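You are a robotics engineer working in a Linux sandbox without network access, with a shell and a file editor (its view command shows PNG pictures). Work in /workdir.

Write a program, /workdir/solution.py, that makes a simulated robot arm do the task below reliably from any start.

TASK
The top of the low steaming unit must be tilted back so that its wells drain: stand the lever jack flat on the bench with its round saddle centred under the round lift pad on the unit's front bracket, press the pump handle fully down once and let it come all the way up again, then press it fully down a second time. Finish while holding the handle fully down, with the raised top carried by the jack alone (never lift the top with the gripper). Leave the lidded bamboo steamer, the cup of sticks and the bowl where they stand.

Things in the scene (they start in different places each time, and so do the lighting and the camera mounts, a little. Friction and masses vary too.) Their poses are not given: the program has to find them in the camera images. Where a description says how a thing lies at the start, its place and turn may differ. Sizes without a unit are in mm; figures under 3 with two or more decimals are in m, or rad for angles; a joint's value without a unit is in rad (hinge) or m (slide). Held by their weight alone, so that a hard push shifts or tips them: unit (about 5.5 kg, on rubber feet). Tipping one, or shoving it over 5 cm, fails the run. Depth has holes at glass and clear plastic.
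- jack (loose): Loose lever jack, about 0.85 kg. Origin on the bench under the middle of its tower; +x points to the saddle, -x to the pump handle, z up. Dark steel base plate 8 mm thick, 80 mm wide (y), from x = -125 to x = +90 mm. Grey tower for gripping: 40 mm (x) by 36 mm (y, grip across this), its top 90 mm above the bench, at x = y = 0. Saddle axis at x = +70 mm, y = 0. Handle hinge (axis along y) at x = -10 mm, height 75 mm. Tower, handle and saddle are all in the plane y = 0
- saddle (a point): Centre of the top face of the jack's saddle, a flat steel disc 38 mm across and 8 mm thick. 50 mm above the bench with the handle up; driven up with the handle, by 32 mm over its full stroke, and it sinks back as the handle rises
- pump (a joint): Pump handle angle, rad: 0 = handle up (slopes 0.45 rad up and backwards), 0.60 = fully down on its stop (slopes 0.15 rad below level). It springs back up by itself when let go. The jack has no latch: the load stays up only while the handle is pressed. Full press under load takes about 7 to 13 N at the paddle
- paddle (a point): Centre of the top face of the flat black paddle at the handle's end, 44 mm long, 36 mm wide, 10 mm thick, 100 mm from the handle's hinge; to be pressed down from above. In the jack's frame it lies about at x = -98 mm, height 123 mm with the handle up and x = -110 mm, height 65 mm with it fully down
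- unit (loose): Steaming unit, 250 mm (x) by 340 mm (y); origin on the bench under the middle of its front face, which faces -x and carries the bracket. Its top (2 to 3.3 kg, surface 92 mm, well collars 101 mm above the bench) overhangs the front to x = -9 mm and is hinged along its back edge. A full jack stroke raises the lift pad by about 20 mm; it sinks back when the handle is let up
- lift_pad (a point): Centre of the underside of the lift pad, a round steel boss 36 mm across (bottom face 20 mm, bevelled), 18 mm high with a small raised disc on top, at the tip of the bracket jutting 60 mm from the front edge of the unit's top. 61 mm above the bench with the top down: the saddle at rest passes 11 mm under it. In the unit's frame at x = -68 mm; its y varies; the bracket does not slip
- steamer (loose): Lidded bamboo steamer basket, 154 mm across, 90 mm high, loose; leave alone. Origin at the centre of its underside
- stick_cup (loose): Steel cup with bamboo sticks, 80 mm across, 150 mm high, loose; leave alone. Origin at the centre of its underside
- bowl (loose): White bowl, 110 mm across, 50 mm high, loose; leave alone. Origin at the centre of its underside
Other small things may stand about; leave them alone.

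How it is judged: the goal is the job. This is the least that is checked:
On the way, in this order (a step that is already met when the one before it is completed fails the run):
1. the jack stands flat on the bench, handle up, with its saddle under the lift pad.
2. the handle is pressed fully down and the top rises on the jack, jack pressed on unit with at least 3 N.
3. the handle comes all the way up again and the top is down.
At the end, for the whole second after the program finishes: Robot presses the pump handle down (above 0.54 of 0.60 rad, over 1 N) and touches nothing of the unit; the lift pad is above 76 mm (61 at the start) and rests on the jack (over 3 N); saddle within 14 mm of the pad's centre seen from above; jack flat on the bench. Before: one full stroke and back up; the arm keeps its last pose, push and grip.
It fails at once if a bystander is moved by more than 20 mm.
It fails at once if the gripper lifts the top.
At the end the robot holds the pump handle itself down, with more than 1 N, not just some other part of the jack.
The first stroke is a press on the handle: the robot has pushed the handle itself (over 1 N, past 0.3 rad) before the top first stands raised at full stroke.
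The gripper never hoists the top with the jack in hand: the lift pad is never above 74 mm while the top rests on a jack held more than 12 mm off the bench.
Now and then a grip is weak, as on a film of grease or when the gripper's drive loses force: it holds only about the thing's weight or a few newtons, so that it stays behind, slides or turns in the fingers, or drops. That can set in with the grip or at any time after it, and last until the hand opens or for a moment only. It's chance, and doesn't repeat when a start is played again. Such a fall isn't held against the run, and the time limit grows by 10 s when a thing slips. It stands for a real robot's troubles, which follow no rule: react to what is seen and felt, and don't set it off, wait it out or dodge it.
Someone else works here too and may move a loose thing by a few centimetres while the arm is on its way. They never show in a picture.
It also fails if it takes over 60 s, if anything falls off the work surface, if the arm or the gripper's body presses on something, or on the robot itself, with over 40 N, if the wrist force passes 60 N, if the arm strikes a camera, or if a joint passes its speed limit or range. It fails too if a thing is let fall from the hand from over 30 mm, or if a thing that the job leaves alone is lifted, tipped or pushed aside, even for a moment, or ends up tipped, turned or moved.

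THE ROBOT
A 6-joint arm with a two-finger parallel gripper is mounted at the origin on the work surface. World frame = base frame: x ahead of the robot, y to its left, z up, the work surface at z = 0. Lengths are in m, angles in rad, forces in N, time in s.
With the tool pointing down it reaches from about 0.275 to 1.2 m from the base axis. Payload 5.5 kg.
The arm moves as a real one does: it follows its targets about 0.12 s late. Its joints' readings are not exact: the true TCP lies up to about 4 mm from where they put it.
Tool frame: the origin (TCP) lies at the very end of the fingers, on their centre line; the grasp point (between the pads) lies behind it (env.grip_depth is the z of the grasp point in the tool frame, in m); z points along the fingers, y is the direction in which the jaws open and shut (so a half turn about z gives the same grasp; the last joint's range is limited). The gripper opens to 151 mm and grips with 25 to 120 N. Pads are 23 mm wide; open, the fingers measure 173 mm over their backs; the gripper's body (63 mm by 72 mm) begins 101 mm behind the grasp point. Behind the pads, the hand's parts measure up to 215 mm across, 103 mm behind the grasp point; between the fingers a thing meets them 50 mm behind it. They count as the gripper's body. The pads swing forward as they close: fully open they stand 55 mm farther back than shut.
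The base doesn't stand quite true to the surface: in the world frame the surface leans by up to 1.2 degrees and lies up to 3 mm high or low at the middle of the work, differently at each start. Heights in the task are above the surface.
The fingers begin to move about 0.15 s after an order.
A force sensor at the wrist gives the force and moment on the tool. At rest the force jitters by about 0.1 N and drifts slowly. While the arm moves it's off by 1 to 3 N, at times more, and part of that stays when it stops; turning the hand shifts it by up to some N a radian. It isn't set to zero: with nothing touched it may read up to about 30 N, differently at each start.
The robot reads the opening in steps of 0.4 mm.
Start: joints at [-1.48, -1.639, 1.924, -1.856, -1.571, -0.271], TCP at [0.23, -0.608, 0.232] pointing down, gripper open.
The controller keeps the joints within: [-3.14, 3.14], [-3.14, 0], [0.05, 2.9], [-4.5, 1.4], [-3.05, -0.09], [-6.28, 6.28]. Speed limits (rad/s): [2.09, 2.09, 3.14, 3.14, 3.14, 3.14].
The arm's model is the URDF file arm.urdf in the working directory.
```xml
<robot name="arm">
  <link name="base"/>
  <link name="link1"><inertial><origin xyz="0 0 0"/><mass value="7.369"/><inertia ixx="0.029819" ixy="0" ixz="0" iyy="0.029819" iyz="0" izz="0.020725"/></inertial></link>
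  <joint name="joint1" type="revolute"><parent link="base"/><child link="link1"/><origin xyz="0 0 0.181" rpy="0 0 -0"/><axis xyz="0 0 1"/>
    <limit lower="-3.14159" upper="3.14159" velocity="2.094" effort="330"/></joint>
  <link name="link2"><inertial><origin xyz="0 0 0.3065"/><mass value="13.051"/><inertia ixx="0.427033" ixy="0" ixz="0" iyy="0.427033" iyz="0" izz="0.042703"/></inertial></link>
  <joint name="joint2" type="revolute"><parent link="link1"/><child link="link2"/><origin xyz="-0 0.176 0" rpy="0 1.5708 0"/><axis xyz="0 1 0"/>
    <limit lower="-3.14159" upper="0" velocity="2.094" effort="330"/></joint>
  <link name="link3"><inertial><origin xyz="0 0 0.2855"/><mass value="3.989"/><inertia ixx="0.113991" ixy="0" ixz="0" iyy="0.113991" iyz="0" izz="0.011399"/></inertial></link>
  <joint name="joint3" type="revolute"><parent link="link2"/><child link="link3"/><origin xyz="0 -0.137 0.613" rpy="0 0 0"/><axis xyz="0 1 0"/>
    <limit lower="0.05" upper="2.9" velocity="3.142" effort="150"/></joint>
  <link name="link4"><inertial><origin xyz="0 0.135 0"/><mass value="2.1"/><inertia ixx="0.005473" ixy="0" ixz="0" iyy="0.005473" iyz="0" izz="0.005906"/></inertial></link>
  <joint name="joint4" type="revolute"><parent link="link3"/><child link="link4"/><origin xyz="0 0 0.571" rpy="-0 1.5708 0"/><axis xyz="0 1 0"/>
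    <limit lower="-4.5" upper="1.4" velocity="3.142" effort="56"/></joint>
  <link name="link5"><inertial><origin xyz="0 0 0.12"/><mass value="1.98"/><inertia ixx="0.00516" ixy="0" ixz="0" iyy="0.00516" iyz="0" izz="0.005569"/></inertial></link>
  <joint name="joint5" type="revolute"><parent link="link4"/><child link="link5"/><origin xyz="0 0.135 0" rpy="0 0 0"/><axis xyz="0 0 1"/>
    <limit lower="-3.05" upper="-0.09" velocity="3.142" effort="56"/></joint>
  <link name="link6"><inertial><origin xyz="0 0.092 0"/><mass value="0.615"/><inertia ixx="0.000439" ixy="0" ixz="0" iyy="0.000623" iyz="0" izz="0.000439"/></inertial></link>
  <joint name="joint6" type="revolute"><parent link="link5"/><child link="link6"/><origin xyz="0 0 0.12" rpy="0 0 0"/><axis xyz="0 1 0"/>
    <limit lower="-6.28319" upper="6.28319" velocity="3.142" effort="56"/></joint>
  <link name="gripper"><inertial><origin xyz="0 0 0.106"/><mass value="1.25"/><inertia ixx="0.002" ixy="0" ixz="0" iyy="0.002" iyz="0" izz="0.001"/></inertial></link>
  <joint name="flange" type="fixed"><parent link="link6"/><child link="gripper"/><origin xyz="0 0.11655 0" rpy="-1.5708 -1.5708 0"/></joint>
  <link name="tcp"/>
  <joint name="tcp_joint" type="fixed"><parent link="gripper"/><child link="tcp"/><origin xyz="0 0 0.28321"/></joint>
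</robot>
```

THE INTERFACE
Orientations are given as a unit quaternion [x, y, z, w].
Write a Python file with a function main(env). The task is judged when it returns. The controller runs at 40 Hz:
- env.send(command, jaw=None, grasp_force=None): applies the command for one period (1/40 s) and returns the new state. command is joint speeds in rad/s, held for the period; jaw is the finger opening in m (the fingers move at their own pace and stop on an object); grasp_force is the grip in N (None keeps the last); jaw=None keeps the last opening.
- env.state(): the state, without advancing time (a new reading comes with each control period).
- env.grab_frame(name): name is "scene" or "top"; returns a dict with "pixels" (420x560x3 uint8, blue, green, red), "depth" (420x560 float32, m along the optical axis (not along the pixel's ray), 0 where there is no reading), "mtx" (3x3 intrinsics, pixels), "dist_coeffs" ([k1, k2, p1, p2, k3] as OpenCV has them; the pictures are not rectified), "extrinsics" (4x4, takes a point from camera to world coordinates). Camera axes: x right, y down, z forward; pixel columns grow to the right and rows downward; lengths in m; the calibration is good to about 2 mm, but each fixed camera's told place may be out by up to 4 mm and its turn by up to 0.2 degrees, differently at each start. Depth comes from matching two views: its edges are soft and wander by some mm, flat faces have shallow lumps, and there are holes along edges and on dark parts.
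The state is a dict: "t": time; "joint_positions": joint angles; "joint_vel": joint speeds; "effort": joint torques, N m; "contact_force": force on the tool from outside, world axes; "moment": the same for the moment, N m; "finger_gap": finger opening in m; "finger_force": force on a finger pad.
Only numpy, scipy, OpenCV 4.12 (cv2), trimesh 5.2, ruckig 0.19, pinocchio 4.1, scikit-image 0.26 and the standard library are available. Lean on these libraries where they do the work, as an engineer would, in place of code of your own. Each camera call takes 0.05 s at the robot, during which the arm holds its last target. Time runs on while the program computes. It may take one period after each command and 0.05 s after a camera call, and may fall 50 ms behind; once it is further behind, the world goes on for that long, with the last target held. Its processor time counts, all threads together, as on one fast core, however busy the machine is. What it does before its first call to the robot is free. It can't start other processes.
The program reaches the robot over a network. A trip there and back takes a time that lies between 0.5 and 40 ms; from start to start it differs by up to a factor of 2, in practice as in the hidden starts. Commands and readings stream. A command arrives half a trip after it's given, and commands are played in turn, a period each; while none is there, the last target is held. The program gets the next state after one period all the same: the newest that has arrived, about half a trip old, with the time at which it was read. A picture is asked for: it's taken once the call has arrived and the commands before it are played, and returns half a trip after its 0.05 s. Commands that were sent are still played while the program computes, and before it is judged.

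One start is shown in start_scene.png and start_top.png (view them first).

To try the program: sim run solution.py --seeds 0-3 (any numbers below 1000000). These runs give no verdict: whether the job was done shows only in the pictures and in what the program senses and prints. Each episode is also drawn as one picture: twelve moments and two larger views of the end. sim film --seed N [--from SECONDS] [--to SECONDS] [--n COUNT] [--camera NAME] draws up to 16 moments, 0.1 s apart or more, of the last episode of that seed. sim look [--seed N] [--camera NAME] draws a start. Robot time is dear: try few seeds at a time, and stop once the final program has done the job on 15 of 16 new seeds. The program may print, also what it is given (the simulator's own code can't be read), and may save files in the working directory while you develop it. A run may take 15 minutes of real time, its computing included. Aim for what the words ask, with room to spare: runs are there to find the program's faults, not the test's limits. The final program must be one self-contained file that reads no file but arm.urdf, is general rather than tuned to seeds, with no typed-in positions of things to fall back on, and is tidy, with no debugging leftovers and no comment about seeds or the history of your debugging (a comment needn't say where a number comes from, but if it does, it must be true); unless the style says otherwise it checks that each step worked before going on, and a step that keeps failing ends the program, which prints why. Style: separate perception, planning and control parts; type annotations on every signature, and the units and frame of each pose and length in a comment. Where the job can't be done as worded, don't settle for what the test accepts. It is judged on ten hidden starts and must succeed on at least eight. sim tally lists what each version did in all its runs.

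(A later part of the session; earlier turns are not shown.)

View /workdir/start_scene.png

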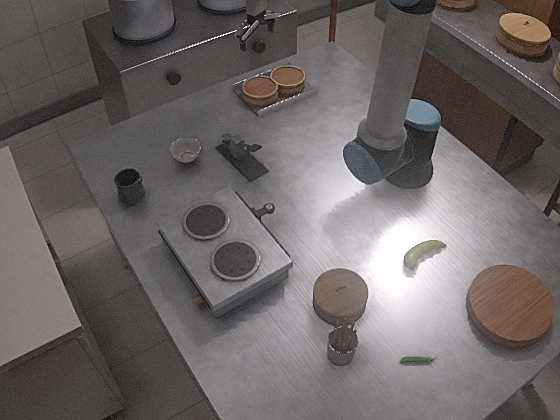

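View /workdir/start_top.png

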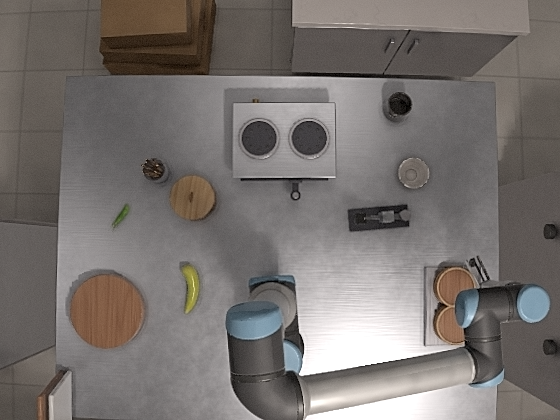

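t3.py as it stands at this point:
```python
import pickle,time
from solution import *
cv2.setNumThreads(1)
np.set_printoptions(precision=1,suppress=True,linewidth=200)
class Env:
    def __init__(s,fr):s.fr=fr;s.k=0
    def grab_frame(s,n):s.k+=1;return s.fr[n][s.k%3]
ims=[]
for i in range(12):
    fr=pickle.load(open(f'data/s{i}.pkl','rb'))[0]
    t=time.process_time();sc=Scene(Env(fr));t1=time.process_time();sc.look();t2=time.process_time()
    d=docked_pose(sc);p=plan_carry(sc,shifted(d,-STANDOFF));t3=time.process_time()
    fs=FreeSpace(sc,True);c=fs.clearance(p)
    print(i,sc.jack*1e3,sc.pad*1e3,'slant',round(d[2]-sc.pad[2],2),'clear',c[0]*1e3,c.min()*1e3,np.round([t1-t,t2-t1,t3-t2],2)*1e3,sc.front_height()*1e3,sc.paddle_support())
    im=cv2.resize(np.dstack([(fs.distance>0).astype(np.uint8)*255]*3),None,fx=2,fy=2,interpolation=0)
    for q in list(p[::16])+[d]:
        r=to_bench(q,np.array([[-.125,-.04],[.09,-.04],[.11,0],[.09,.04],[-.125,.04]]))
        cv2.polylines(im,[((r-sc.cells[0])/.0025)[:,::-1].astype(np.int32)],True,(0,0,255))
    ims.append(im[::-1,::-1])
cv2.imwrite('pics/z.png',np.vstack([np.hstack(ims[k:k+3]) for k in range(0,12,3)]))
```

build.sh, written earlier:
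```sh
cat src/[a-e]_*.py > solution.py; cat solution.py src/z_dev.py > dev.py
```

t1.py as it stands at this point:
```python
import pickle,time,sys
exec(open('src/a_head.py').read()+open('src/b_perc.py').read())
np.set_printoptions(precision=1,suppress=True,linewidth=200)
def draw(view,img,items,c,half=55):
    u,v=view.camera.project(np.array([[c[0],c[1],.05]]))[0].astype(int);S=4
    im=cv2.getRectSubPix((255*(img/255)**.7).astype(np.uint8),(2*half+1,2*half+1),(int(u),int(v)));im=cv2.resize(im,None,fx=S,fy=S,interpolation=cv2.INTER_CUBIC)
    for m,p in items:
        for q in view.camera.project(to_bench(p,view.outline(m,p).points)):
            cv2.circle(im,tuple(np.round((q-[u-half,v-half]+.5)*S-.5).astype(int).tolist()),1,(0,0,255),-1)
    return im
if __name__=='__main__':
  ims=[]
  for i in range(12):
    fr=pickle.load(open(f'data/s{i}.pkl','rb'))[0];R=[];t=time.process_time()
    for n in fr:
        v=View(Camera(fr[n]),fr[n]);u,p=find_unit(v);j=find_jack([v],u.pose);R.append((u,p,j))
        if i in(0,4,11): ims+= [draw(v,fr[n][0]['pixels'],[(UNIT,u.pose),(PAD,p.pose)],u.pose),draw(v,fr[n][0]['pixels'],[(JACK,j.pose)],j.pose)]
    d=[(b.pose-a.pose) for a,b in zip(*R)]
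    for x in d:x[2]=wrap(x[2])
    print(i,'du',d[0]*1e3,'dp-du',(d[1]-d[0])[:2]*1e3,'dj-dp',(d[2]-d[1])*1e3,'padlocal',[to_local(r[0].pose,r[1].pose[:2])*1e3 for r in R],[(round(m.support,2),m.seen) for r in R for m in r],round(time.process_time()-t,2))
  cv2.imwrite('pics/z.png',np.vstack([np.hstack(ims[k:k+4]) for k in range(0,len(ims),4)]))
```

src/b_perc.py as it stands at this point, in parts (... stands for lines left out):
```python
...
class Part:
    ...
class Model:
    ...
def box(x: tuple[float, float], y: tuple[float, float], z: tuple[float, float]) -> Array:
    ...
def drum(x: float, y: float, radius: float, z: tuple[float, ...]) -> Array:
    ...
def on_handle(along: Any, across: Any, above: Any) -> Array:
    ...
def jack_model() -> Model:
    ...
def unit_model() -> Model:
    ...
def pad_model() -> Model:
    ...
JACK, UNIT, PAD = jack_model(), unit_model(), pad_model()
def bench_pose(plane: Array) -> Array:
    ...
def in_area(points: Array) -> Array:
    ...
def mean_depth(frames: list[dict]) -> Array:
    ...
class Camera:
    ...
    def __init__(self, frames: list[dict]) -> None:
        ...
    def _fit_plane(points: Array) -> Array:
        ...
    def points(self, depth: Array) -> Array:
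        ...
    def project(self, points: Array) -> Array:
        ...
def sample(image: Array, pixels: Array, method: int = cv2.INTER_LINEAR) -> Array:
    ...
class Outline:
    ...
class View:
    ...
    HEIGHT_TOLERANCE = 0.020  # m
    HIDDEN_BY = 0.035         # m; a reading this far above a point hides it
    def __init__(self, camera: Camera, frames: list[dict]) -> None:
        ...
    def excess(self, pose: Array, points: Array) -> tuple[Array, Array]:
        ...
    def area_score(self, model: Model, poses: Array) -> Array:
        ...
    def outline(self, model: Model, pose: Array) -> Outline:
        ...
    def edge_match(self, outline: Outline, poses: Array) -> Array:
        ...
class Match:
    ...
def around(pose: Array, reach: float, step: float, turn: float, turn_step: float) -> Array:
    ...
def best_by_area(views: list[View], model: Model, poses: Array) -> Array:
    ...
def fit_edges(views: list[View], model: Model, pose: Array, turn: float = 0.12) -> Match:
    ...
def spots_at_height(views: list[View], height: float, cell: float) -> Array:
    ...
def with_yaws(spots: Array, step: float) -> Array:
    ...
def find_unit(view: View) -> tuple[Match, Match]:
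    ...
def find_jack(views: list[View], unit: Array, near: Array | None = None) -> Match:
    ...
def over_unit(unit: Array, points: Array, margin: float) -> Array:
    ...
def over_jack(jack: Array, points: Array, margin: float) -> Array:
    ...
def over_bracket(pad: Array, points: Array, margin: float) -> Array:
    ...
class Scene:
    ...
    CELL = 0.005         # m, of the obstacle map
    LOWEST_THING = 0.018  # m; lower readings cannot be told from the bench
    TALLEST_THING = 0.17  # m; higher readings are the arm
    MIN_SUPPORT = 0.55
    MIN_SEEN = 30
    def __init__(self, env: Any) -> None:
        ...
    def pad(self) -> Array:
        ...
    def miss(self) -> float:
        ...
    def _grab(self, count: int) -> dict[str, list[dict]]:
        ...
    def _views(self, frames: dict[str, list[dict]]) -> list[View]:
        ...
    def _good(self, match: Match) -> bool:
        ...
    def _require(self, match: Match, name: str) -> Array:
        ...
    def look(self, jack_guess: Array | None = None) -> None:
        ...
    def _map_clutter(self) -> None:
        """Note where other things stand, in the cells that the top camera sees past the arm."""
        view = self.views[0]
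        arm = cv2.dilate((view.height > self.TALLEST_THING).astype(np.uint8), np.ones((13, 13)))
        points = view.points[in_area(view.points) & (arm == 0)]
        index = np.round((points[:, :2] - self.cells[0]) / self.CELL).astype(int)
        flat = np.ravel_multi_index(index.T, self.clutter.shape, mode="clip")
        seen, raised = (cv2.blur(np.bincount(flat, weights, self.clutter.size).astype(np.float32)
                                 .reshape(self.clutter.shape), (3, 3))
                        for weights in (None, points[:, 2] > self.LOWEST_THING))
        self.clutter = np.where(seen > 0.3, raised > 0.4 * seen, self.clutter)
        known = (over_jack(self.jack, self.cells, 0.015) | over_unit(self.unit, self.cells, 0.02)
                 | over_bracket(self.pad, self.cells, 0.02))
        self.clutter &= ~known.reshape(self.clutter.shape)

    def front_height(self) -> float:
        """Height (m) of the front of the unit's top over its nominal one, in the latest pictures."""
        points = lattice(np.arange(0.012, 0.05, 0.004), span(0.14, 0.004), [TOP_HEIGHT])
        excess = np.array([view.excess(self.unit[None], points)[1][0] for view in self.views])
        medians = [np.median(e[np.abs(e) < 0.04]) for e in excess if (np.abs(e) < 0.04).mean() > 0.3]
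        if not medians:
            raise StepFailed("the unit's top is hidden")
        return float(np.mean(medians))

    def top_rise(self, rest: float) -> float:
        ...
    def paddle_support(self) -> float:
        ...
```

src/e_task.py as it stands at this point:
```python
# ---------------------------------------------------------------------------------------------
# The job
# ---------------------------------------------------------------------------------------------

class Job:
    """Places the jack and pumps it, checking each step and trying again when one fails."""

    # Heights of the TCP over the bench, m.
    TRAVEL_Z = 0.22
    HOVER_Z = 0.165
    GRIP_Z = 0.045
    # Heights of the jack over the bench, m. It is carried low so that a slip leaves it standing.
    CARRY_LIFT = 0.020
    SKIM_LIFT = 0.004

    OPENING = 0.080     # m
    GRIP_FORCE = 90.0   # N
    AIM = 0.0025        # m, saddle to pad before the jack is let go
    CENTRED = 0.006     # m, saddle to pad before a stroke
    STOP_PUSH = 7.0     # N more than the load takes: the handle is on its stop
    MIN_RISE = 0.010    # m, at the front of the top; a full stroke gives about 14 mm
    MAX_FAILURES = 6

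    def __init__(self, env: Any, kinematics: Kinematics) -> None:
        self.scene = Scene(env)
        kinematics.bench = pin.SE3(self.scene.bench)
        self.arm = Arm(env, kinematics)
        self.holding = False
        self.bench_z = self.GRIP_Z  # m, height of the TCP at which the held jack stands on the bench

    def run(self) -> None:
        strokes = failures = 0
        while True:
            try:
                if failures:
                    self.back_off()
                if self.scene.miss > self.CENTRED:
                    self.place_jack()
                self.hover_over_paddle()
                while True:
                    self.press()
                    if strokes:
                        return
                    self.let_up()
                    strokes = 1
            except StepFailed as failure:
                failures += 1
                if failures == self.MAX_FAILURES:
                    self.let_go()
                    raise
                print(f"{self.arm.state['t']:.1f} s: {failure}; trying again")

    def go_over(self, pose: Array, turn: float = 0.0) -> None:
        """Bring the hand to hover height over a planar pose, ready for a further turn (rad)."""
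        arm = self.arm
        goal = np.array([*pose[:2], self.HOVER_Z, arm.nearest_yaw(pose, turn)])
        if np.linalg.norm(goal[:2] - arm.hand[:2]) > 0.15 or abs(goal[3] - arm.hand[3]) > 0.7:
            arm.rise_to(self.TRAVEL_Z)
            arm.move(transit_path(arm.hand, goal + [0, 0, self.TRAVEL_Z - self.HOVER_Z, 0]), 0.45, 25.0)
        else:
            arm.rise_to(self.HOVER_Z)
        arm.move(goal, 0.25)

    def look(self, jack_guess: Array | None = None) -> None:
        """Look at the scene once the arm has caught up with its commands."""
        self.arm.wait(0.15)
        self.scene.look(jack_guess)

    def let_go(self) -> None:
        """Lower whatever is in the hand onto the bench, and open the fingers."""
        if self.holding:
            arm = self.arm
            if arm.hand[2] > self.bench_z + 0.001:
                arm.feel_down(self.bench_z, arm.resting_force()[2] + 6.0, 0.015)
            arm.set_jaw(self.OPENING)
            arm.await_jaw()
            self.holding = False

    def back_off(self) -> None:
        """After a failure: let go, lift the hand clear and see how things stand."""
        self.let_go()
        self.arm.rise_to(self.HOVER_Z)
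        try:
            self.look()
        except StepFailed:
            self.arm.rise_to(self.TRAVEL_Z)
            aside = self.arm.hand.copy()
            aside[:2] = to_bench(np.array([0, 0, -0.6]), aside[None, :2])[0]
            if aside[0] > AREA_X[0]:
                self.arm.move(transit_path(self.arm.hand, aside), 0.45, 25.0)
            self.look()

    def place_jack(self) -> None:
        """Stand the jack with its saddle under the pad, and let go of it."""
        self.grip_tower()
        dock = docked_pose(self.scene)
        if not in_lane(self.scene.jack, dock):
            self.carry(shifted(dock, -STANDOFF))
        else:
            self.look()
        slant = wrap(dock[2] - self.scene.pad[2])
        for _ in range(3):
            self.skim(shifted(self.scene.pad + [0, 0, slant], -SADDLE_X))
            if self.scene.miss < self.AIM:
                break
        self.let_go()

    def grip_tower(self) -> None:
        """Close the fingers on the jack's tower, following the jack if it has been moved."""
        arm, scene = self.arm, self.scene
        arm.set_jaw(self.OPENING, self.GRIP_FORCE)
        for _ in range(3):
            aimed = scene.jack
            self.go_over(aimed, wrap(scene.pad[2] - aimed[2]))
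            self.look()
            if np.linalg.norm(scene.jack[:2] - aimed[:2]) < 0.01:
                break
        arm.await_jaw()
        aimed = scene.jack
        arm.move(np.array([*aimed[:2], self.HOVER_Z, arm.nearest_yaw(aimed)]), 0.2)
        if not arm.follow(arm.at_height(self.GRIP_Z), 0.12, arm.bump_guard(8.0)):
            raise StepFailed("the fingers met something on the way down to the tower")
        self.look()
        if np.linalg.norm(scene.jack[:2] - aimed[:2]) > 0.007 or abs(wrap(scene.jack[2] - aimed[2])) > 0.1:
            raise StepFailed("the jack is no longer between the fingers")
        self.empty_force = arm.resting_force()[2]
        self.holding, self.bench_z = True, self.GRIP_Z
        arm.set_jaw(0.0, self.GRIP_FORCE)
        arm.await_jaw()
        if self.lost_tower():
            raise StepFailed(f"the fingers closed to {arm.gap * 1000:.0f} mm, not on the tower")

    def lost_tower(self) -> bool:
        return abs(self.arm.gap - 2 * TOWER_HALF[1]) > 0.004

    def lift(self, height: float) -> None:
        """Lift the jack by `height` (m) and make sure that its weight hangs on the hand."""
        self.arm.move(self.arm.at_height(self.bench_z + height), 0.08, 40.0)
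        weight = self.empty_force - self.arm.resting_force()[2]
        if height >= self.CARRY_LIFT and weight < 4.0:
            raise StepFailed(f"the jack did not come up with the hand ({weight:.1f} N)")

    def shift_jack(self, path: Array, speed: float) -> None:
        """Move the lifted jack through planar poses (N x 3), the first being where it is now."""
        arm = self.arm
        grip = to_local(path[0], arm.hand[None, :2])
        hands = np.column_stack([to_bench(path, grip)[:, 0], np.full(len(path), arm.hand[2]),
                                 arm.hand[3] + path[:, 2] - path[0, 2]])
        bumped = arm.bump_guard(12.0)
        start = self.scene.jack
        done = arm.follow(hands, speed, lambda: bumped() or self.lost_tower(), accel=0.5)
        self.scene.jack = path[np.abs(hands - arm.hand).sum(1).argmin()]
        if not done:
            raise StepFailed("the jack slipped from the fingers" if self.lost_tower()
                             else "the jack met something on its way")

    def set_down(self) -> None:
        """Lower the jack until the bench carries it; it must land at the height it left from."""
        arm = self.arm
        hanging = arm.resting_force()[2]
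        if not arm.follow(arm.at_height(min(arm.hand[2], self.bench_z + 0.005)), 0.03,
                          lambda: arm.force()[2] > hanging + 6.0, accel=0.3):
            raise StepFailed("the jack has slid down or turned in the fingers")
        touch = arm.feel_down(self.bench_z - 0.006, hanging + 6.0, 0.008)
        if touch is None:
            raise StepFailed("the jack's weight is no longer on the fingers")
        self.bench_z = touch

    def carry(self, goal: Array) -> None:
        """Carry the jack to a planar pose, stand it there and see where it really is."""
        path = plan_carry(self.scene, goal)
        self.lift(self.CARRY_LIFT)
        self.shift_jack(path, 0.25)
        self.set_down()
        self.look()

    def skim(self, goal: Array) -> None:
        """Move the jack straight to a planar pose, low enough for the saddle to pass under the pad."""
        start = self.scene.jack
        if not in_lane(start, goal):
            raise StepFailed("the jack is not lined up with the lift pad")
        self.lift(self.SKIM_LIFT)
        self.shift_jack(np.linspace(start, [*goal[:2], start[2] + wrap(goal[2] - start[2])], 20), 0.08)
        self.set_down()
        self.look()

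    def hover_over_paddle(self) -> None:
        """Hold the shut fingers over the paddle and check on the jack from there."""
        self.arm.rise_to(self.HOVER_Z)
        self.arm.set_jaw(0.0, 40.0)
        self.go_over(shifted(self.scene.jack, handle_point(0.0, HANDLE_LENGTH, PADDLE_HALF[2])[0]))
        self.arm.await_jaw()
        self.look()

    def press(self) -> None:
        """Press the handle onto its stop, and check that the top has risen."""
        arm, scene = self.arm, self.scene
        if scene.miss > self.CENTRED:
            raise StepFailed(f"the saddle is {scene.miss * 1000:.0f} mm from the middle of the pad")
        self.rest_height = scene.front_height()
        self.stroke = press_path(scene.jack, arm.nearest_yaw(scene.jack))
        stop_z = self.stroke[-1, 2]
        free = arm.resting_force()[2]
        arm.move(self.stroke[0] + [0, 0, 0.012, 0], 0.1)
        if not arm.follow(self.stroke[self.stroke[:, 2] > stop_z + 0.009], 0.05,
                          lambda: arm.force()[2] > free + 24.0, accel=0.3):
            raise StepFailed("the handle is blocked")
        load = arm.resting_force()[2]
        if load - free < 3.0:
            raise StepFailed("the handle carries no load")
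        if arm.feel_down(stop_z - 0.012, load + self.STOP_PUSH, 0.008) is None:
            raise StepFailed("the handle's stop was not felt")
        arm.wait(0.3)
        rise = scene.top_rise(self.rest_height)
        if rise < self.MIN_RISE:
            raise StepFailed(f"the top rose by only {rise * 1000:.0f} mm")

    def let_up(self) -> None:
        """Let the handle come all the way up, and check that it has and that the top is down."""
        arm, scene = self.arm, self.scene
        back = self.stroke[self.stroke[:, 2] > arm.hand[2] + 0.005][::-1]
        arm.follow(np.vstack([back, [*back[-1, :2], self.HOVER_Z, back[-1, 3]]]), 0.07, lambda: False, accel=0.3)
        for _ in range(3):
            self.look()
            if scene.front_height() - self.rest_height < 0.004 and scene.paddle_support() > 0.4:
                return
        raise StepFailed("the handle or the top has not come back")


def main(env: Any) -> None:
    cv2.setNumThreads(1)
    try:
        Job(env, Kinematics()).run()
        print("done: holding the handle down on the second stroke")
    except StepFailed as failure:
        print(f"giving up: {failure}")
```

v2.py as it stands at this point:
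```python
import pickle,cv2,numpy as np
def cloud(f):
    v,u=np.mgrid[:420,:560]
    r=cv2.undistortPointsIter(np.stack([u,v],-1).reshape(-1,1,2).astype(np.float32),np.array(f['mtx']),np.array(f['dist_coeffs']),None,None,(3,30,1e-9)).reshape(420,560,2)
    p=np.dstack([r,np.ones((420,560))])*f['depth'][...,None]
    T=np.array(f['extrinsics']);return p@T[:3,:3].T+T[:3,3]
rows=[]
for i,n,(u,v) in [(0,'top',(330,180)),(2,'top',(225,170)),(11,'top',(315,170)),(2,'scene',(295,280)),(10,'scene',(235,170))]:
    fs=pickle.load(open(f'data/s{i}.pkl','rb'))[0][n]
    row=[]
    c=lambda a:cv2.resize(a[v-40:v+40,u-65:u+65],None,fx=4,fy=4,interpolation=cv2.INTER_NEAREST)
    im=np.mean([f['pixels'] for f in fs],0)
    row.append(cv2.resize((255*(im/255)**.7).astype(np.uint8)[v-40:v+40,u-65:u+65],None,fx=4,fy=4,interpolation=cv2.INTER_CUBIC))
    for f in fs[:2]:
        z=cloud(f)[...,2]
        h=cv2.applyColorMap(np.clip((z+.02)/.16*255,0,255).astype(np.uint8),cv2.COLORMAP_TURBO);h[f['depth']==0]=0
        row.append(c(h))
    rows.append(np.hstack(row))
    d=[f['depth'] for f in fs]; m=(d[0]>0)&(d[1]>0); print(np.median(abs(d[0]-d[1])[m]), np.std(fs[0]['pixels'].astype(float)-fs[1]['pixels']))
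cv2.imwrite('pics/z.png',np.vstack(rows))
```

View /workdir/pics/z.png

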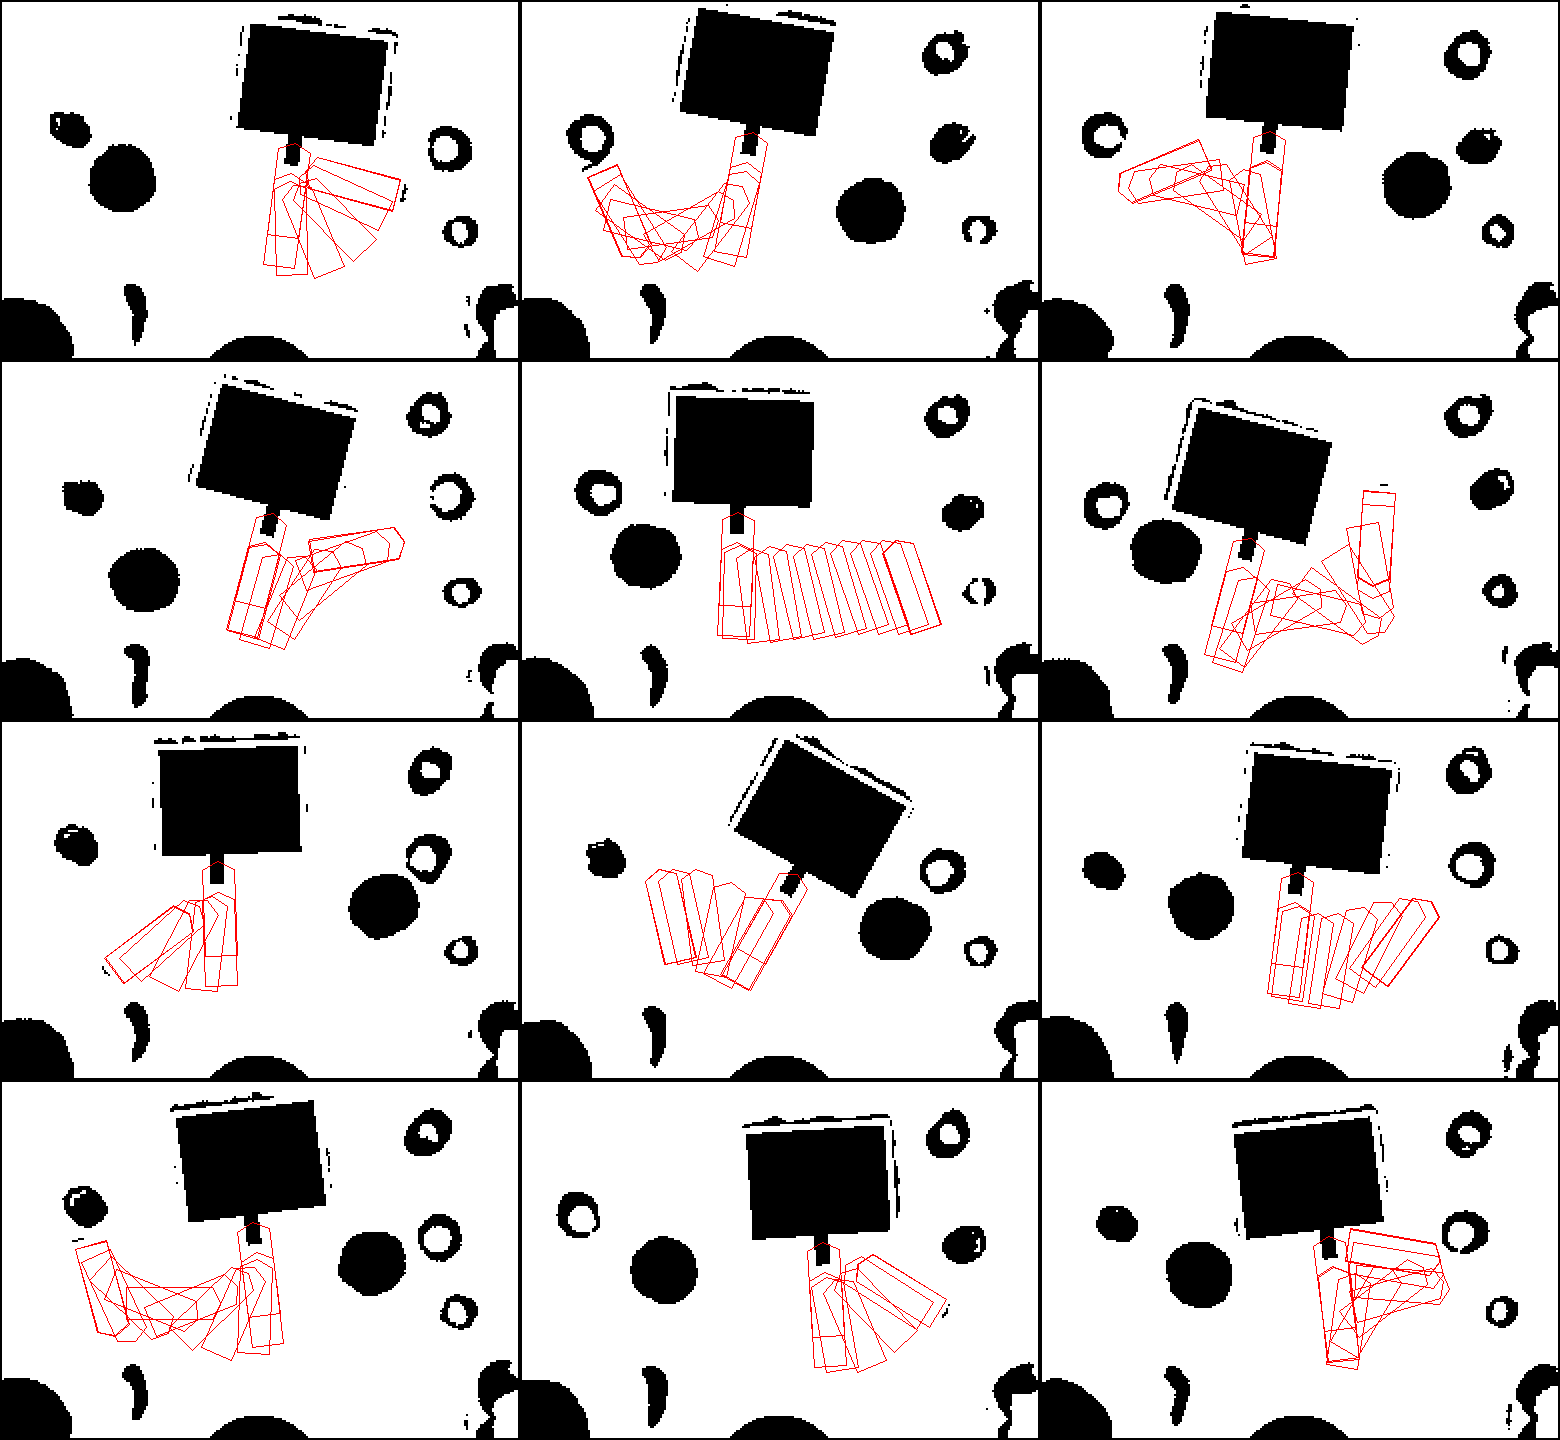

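```bash
cd /workdir; python3 - <<'E'
p='src/b_perc.py';s=open(p).read()
a=s.index("        view = self.views[0]\n");b=s.index("        index = np.round((points[:, :2] - self.cells[0])")
s=s[:a]+'''        view = self.views[0]
        arm = cv2.dilate((view.height > self.TALLEST_THING).astype(np.uint8), np.ones((13, 13)))
        # Soft depth edges smear the jack and the unit over the bench behind them.
        known = self._known(view.points[..., :2].reshape(-1, 2)).reshape(arm.shape)
        smear = cv2.dilate((known & (view.height > SADDLE_TOP)).astype(np.uint8), np.ones((7, 7)))
        points = view.points[in_area(view.points) & (arm == 0) & (smear == 0)]
'''+s[b:]
a=s.index("        known = (over_jack(self.jack, self.cells");b=s.index("    def front_height")
s=s[:a]+'''        self.clutter &= ~self._known(self.cells).reshape(self.clutter.shape)

    def _known(self, points: Array) -> Array:
        """Which bench points (N x 2, m) belong to the jack or the unit."""
        return (over_jack(self.jack, points, 0.012) | over_unit(self.unit, points, 0.015)
                | over_bracket(self.pad, points, 0.015))

'''+s[b:]
open(p,'w').write(s)
p='src/e_task.py';s=open(p).read()
s=s.replace("free = arm.resting_force()[2]","free = self.free_force = arm.resting_force()[2]")
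open(p,'w').write(s)
E
sh build.sh; OMP_NUM_THREADS=1 python3 t3.py | cut -c1-150; time sim run dev.py --seeds 0-1
```

```text
0 [ 545.  -221.3 1311.6] [ 602.4  -83.4 -134.8] slant 0.0 clear 40.34521 39.0625 [1410.  280.  410.] -0.3492849022150024 0.9743589743589743
1 [  457.9   395.1 -2738.2] [ 628.8   74.4 -183.5] slant 0.0 clear 21.642883 21.642883 [2100.  280.  920.] -0.5413478314876541 0.7741935483870968
2 [ 565.3  353.  1975.2] [ 632.6   77.4 -104.4] slant 0.0 clear 42.620182 38.59375 [1240.  310.  140.] 0.8029026836156861 0.972972972972973
3 [  529.2  -253.3 -1426.2] [ 576.4  -23.7 -256.8] slant 0.0 clear 42.34375 37.27531 [1120.  230.  100.] -0.8313337415456756 0.9047619047619048
4 [ 444.  -325.7  330.2] [579.8 104.8 -38.2] slant 0.0 clear 76.052864 39.736565 [960. 250.  90.] 0.8476694971323029 1.0
5 [ 545.7 -189.3 3067.3] [ 515.6  131.9 6023.3] slant 0.0 clear 103.73513 38.27567 [1010.  350. 1710.] -1.0062435716390594 1.0
6 [ 447.7  264.7 -925. ] [605.  103.7  38.1] slant 0.0 clear 54.62597 39.5235 [1140.  320.   80.] 0.373607680201532 0.9545454545454546
7 [518.3 278.  229.8] [ 578.3  -24.5 -513.5] slant 0.0 clear 57.37926 37.566906 [1030.  340.  100.] -0.11517834663390958 0.9166666666666666
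8 [ 458.  -262.7 -636.2] [ 579.7    8.  -122.9] slant 0.0 clear 103.26016 37.0927 [1120.  360.  110.] 0.3632271587848679 1.0
9 [  467.    391.  -2878.4] [604.3  13.5 125.3] slant 0.0 clear 39.872475 37.33706 [1140.  370.  360.] 0.5058573484420792 0.9642857142857143
10 [ 482.  -289.3 1019.1] [ 553.2 -109.4   65.5] slant 0.0 clear 56.718746 37.65625 [1130.  360.  120.] -0.28435309231281125 1.0
11 [  566.7  -243.  -1743.4] [568.8 -75.8 127.4] slant 0.0 clear 7.5 7.5 [1250.  310.  210.] -0.6646940559148773 0.6666666666666666
seed 0: ran (31.34 s, 1.6 s of it while the program computed)
  peaks (forces smoothed over 0.04 s; joint_speed as a share of its limit): {'wrist_N': 23.3, 'joint_speed': 0.42}
  printed:
    1.4 init jack [ 544.9 -221.5 1311.1] pad [ 602.   -84.  -132.5]
    4.2 look ['u 1.00/282', 'j 0.95/209'] jack [ 544.9 -221.5 1310.4] pad [ 602.   -84.  -132.5] miss 80.1 hand [0. 0.] pdl 0.88
    6.0 look ['u 1.00/282', 'j 0.98/187'] jack [ 544.9 -221.6 1313.7] pad [ 602.   -84.  -132.5] miss 80.2 hand [0.1 0. ] pdl 1.00
    7.7 lift w=8.7 gap 33.6
    11.6 feel 45.3
    12.1 look ['u 1.00/282', 'j 0.85/189'] jack [ 455.6  -63.3 -133.6] pad [ 602.   -84.  -132.5] miss 77.9 hand [ 3.  -1.1] pdl 1.00
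    12.6 lift w=8.6 gap 33.6
    14.8 feel 45.6
    15.3 look ['u 1.00/282', 'j 0.82/181'] jack [ 532.8  -74.7 -128.5] pad [ 602.   -84.  -132.5] miss 0.3 hand [ 2.8 -1.1] pdl 1.00
    17.9 look ['u 1.00/282', 'j 0.84/242'] jack [ 531.5  -74.7 -135.6] pad [ 602.   -84.  -132.5] miss 1.2 hand [-96.5  -0.5] pdl 0.96
    22.3 feel 65.7
    22.7 rise 14.9 push 10.7
    25.1 look ['u 1.00/282', 'j 0.82/249'] jack [ 532.1  -74.7 -133.8] pad [ 602.   -84.  -132.5] miss 0.5 hand [-98.5   0.1] pdl 0.96
    29.5 feel 65.7
    29.9 rise 14.3 push 10.3
    done: holding the handle down on the second stroke
    29.9 end data/r412992719.pkl
seed 1: ran (33.05 s, 1.5 s of it while the program computed)
  peaks (forces smoothed over 0.04 s; joint_speed as a share of its limit): {'wrist_N': 23.97, 'joint_speed': 0.43}
  printed:
    1.2 init jack [  458.1   395.1 -2738.5] pad [ 628.7   74.3 -183.8]
    5.7 look ['u 1.00/291', 'j 0.87/209'] jack [  458.4   394.8 -2734.6] pad [ 628.7   74.3 -183.8] miss 375.1 hand [ 0.2 -0.4] pdl 0.90
    7.6 look ['u 1.00/291', 'j 0.83/190'] jack [  458.4   394.8 -2734.6] pad [ 628.7   74.3 -183.8] miss 375.1 hand [0. 0.] pdl 0.80
    9.3 lift w=9.3 gap 33.6
    14.3 feel 46.3
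    14.8 look ['u 1.00/291', 'j 0.83/212'] jack [ 492.1  106.8 -185.2] pad [ 628.7   74.3 -183.8] miss 70.5 hand [-4.8 -7. ] pdl 1.00
    15.3 lift w=9.2 gap 33.6
    17.4 feel 46.5
    17.9 look ['u 1.00/291', 'j 0.84/187'] jack [ 559.2   87.7 -184.4] pad [ 628.7   73.9 -182. ] miss 1.1 hand [-4.1 -7.4] pdl 1.00
    20.4 look ['u 1.00/291', 'j 0.89/270'] jack [ 558.3   87.7 -186.4] pad [ 628.7   74.3 -183.8] miss 1.6 hand [-96.9  -0. ] pdl 1.00
    24.5 feel 68.2
    24.9 rise 14.9 push 10.4
    27.2 look ['u 1.00/291', 'j 0.88/279'] jack [ 558.3   87.3 -186.8] pad [ 628.7   74.3 -183.8] miss 1.6 hand [-97.9   0.3] pdl 1.00
    31.3 feel 68.2
    31.7 rise 14.1 push 10.3
    done: holding the handle down on the second stroke
    31.7 end data/r48738877.pkl
seed 0 drawn, picture: /workdir/pics/film_15_0.png
seed 1 drawn, picture: /workdir/pics/film_15_1.png
2 run

real	2m58.556s
user	0m0.087s
sys	0m0.016s
```

View /workdir/pics/film_15_1.png

```bash
cd /workdir; cat > pl.py <<'E'
import pickle,sys,cv2,numpy as np
def plot(f,t0=0,t1=99):
    L=pickle.load(open(f,'rb'))['log'];L=[l for l in L if t0<=l[0]['t']<=t1]
    t=np.array([l[0]['t'] for l in L]);F=np.array([l[0]['contact_force'] for l in L]);F-=F[0]
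    M=np.array([l[0]['moment'] for l in L]);M-=M[0]
    im=np.full((600,1600,3),255,np.uint8);X=lambda t_:(t_-t[0])/(t[-1]-t[0])*1560+35
    for v in range(-20,40,5): cv2.line(im,(0,400-v*10),(1600,400-v*10),(220,220,220));cv2.putText(im,str(v),(0,400-v*10),0,.4,0)
    for s in range(int(t[0])+1,int(t[-1])+1): cv2.line(im,(int(X(s)),0),(int(X(s)),600),(235,235,235));cv2.putText(im,str(s),(int(X(s)),595),0,.4,0)
    for y,c in[(F[:,0],(0,0,255)),(F[:,1],(0,160,0)),(F[:,2],(255,0,0)),(np.array([l[1][2] for l in L])*200,(0,0,0)),(np.array([l[0]['finger_gap'] for l in L])*200,(0,160,255)),(np.array([l[0]['finger_force'] for l in L])/5,(255,0,255))]:
        cv2.polylines(im,[np.c_[X(t),400-y*10].astype(np.int32)],False,c)
    return im
cv2.imwrite('pics/z.png',np.vstack([plot(*([a.split(':')[0]]+[float(x) for x in a.split(':')[1:]])) for a in sys.argv[1:]]))
E
python3 pl.py data/r412992719.pkl data/r48738877.pkl
```

View /workdir/pics/z.png

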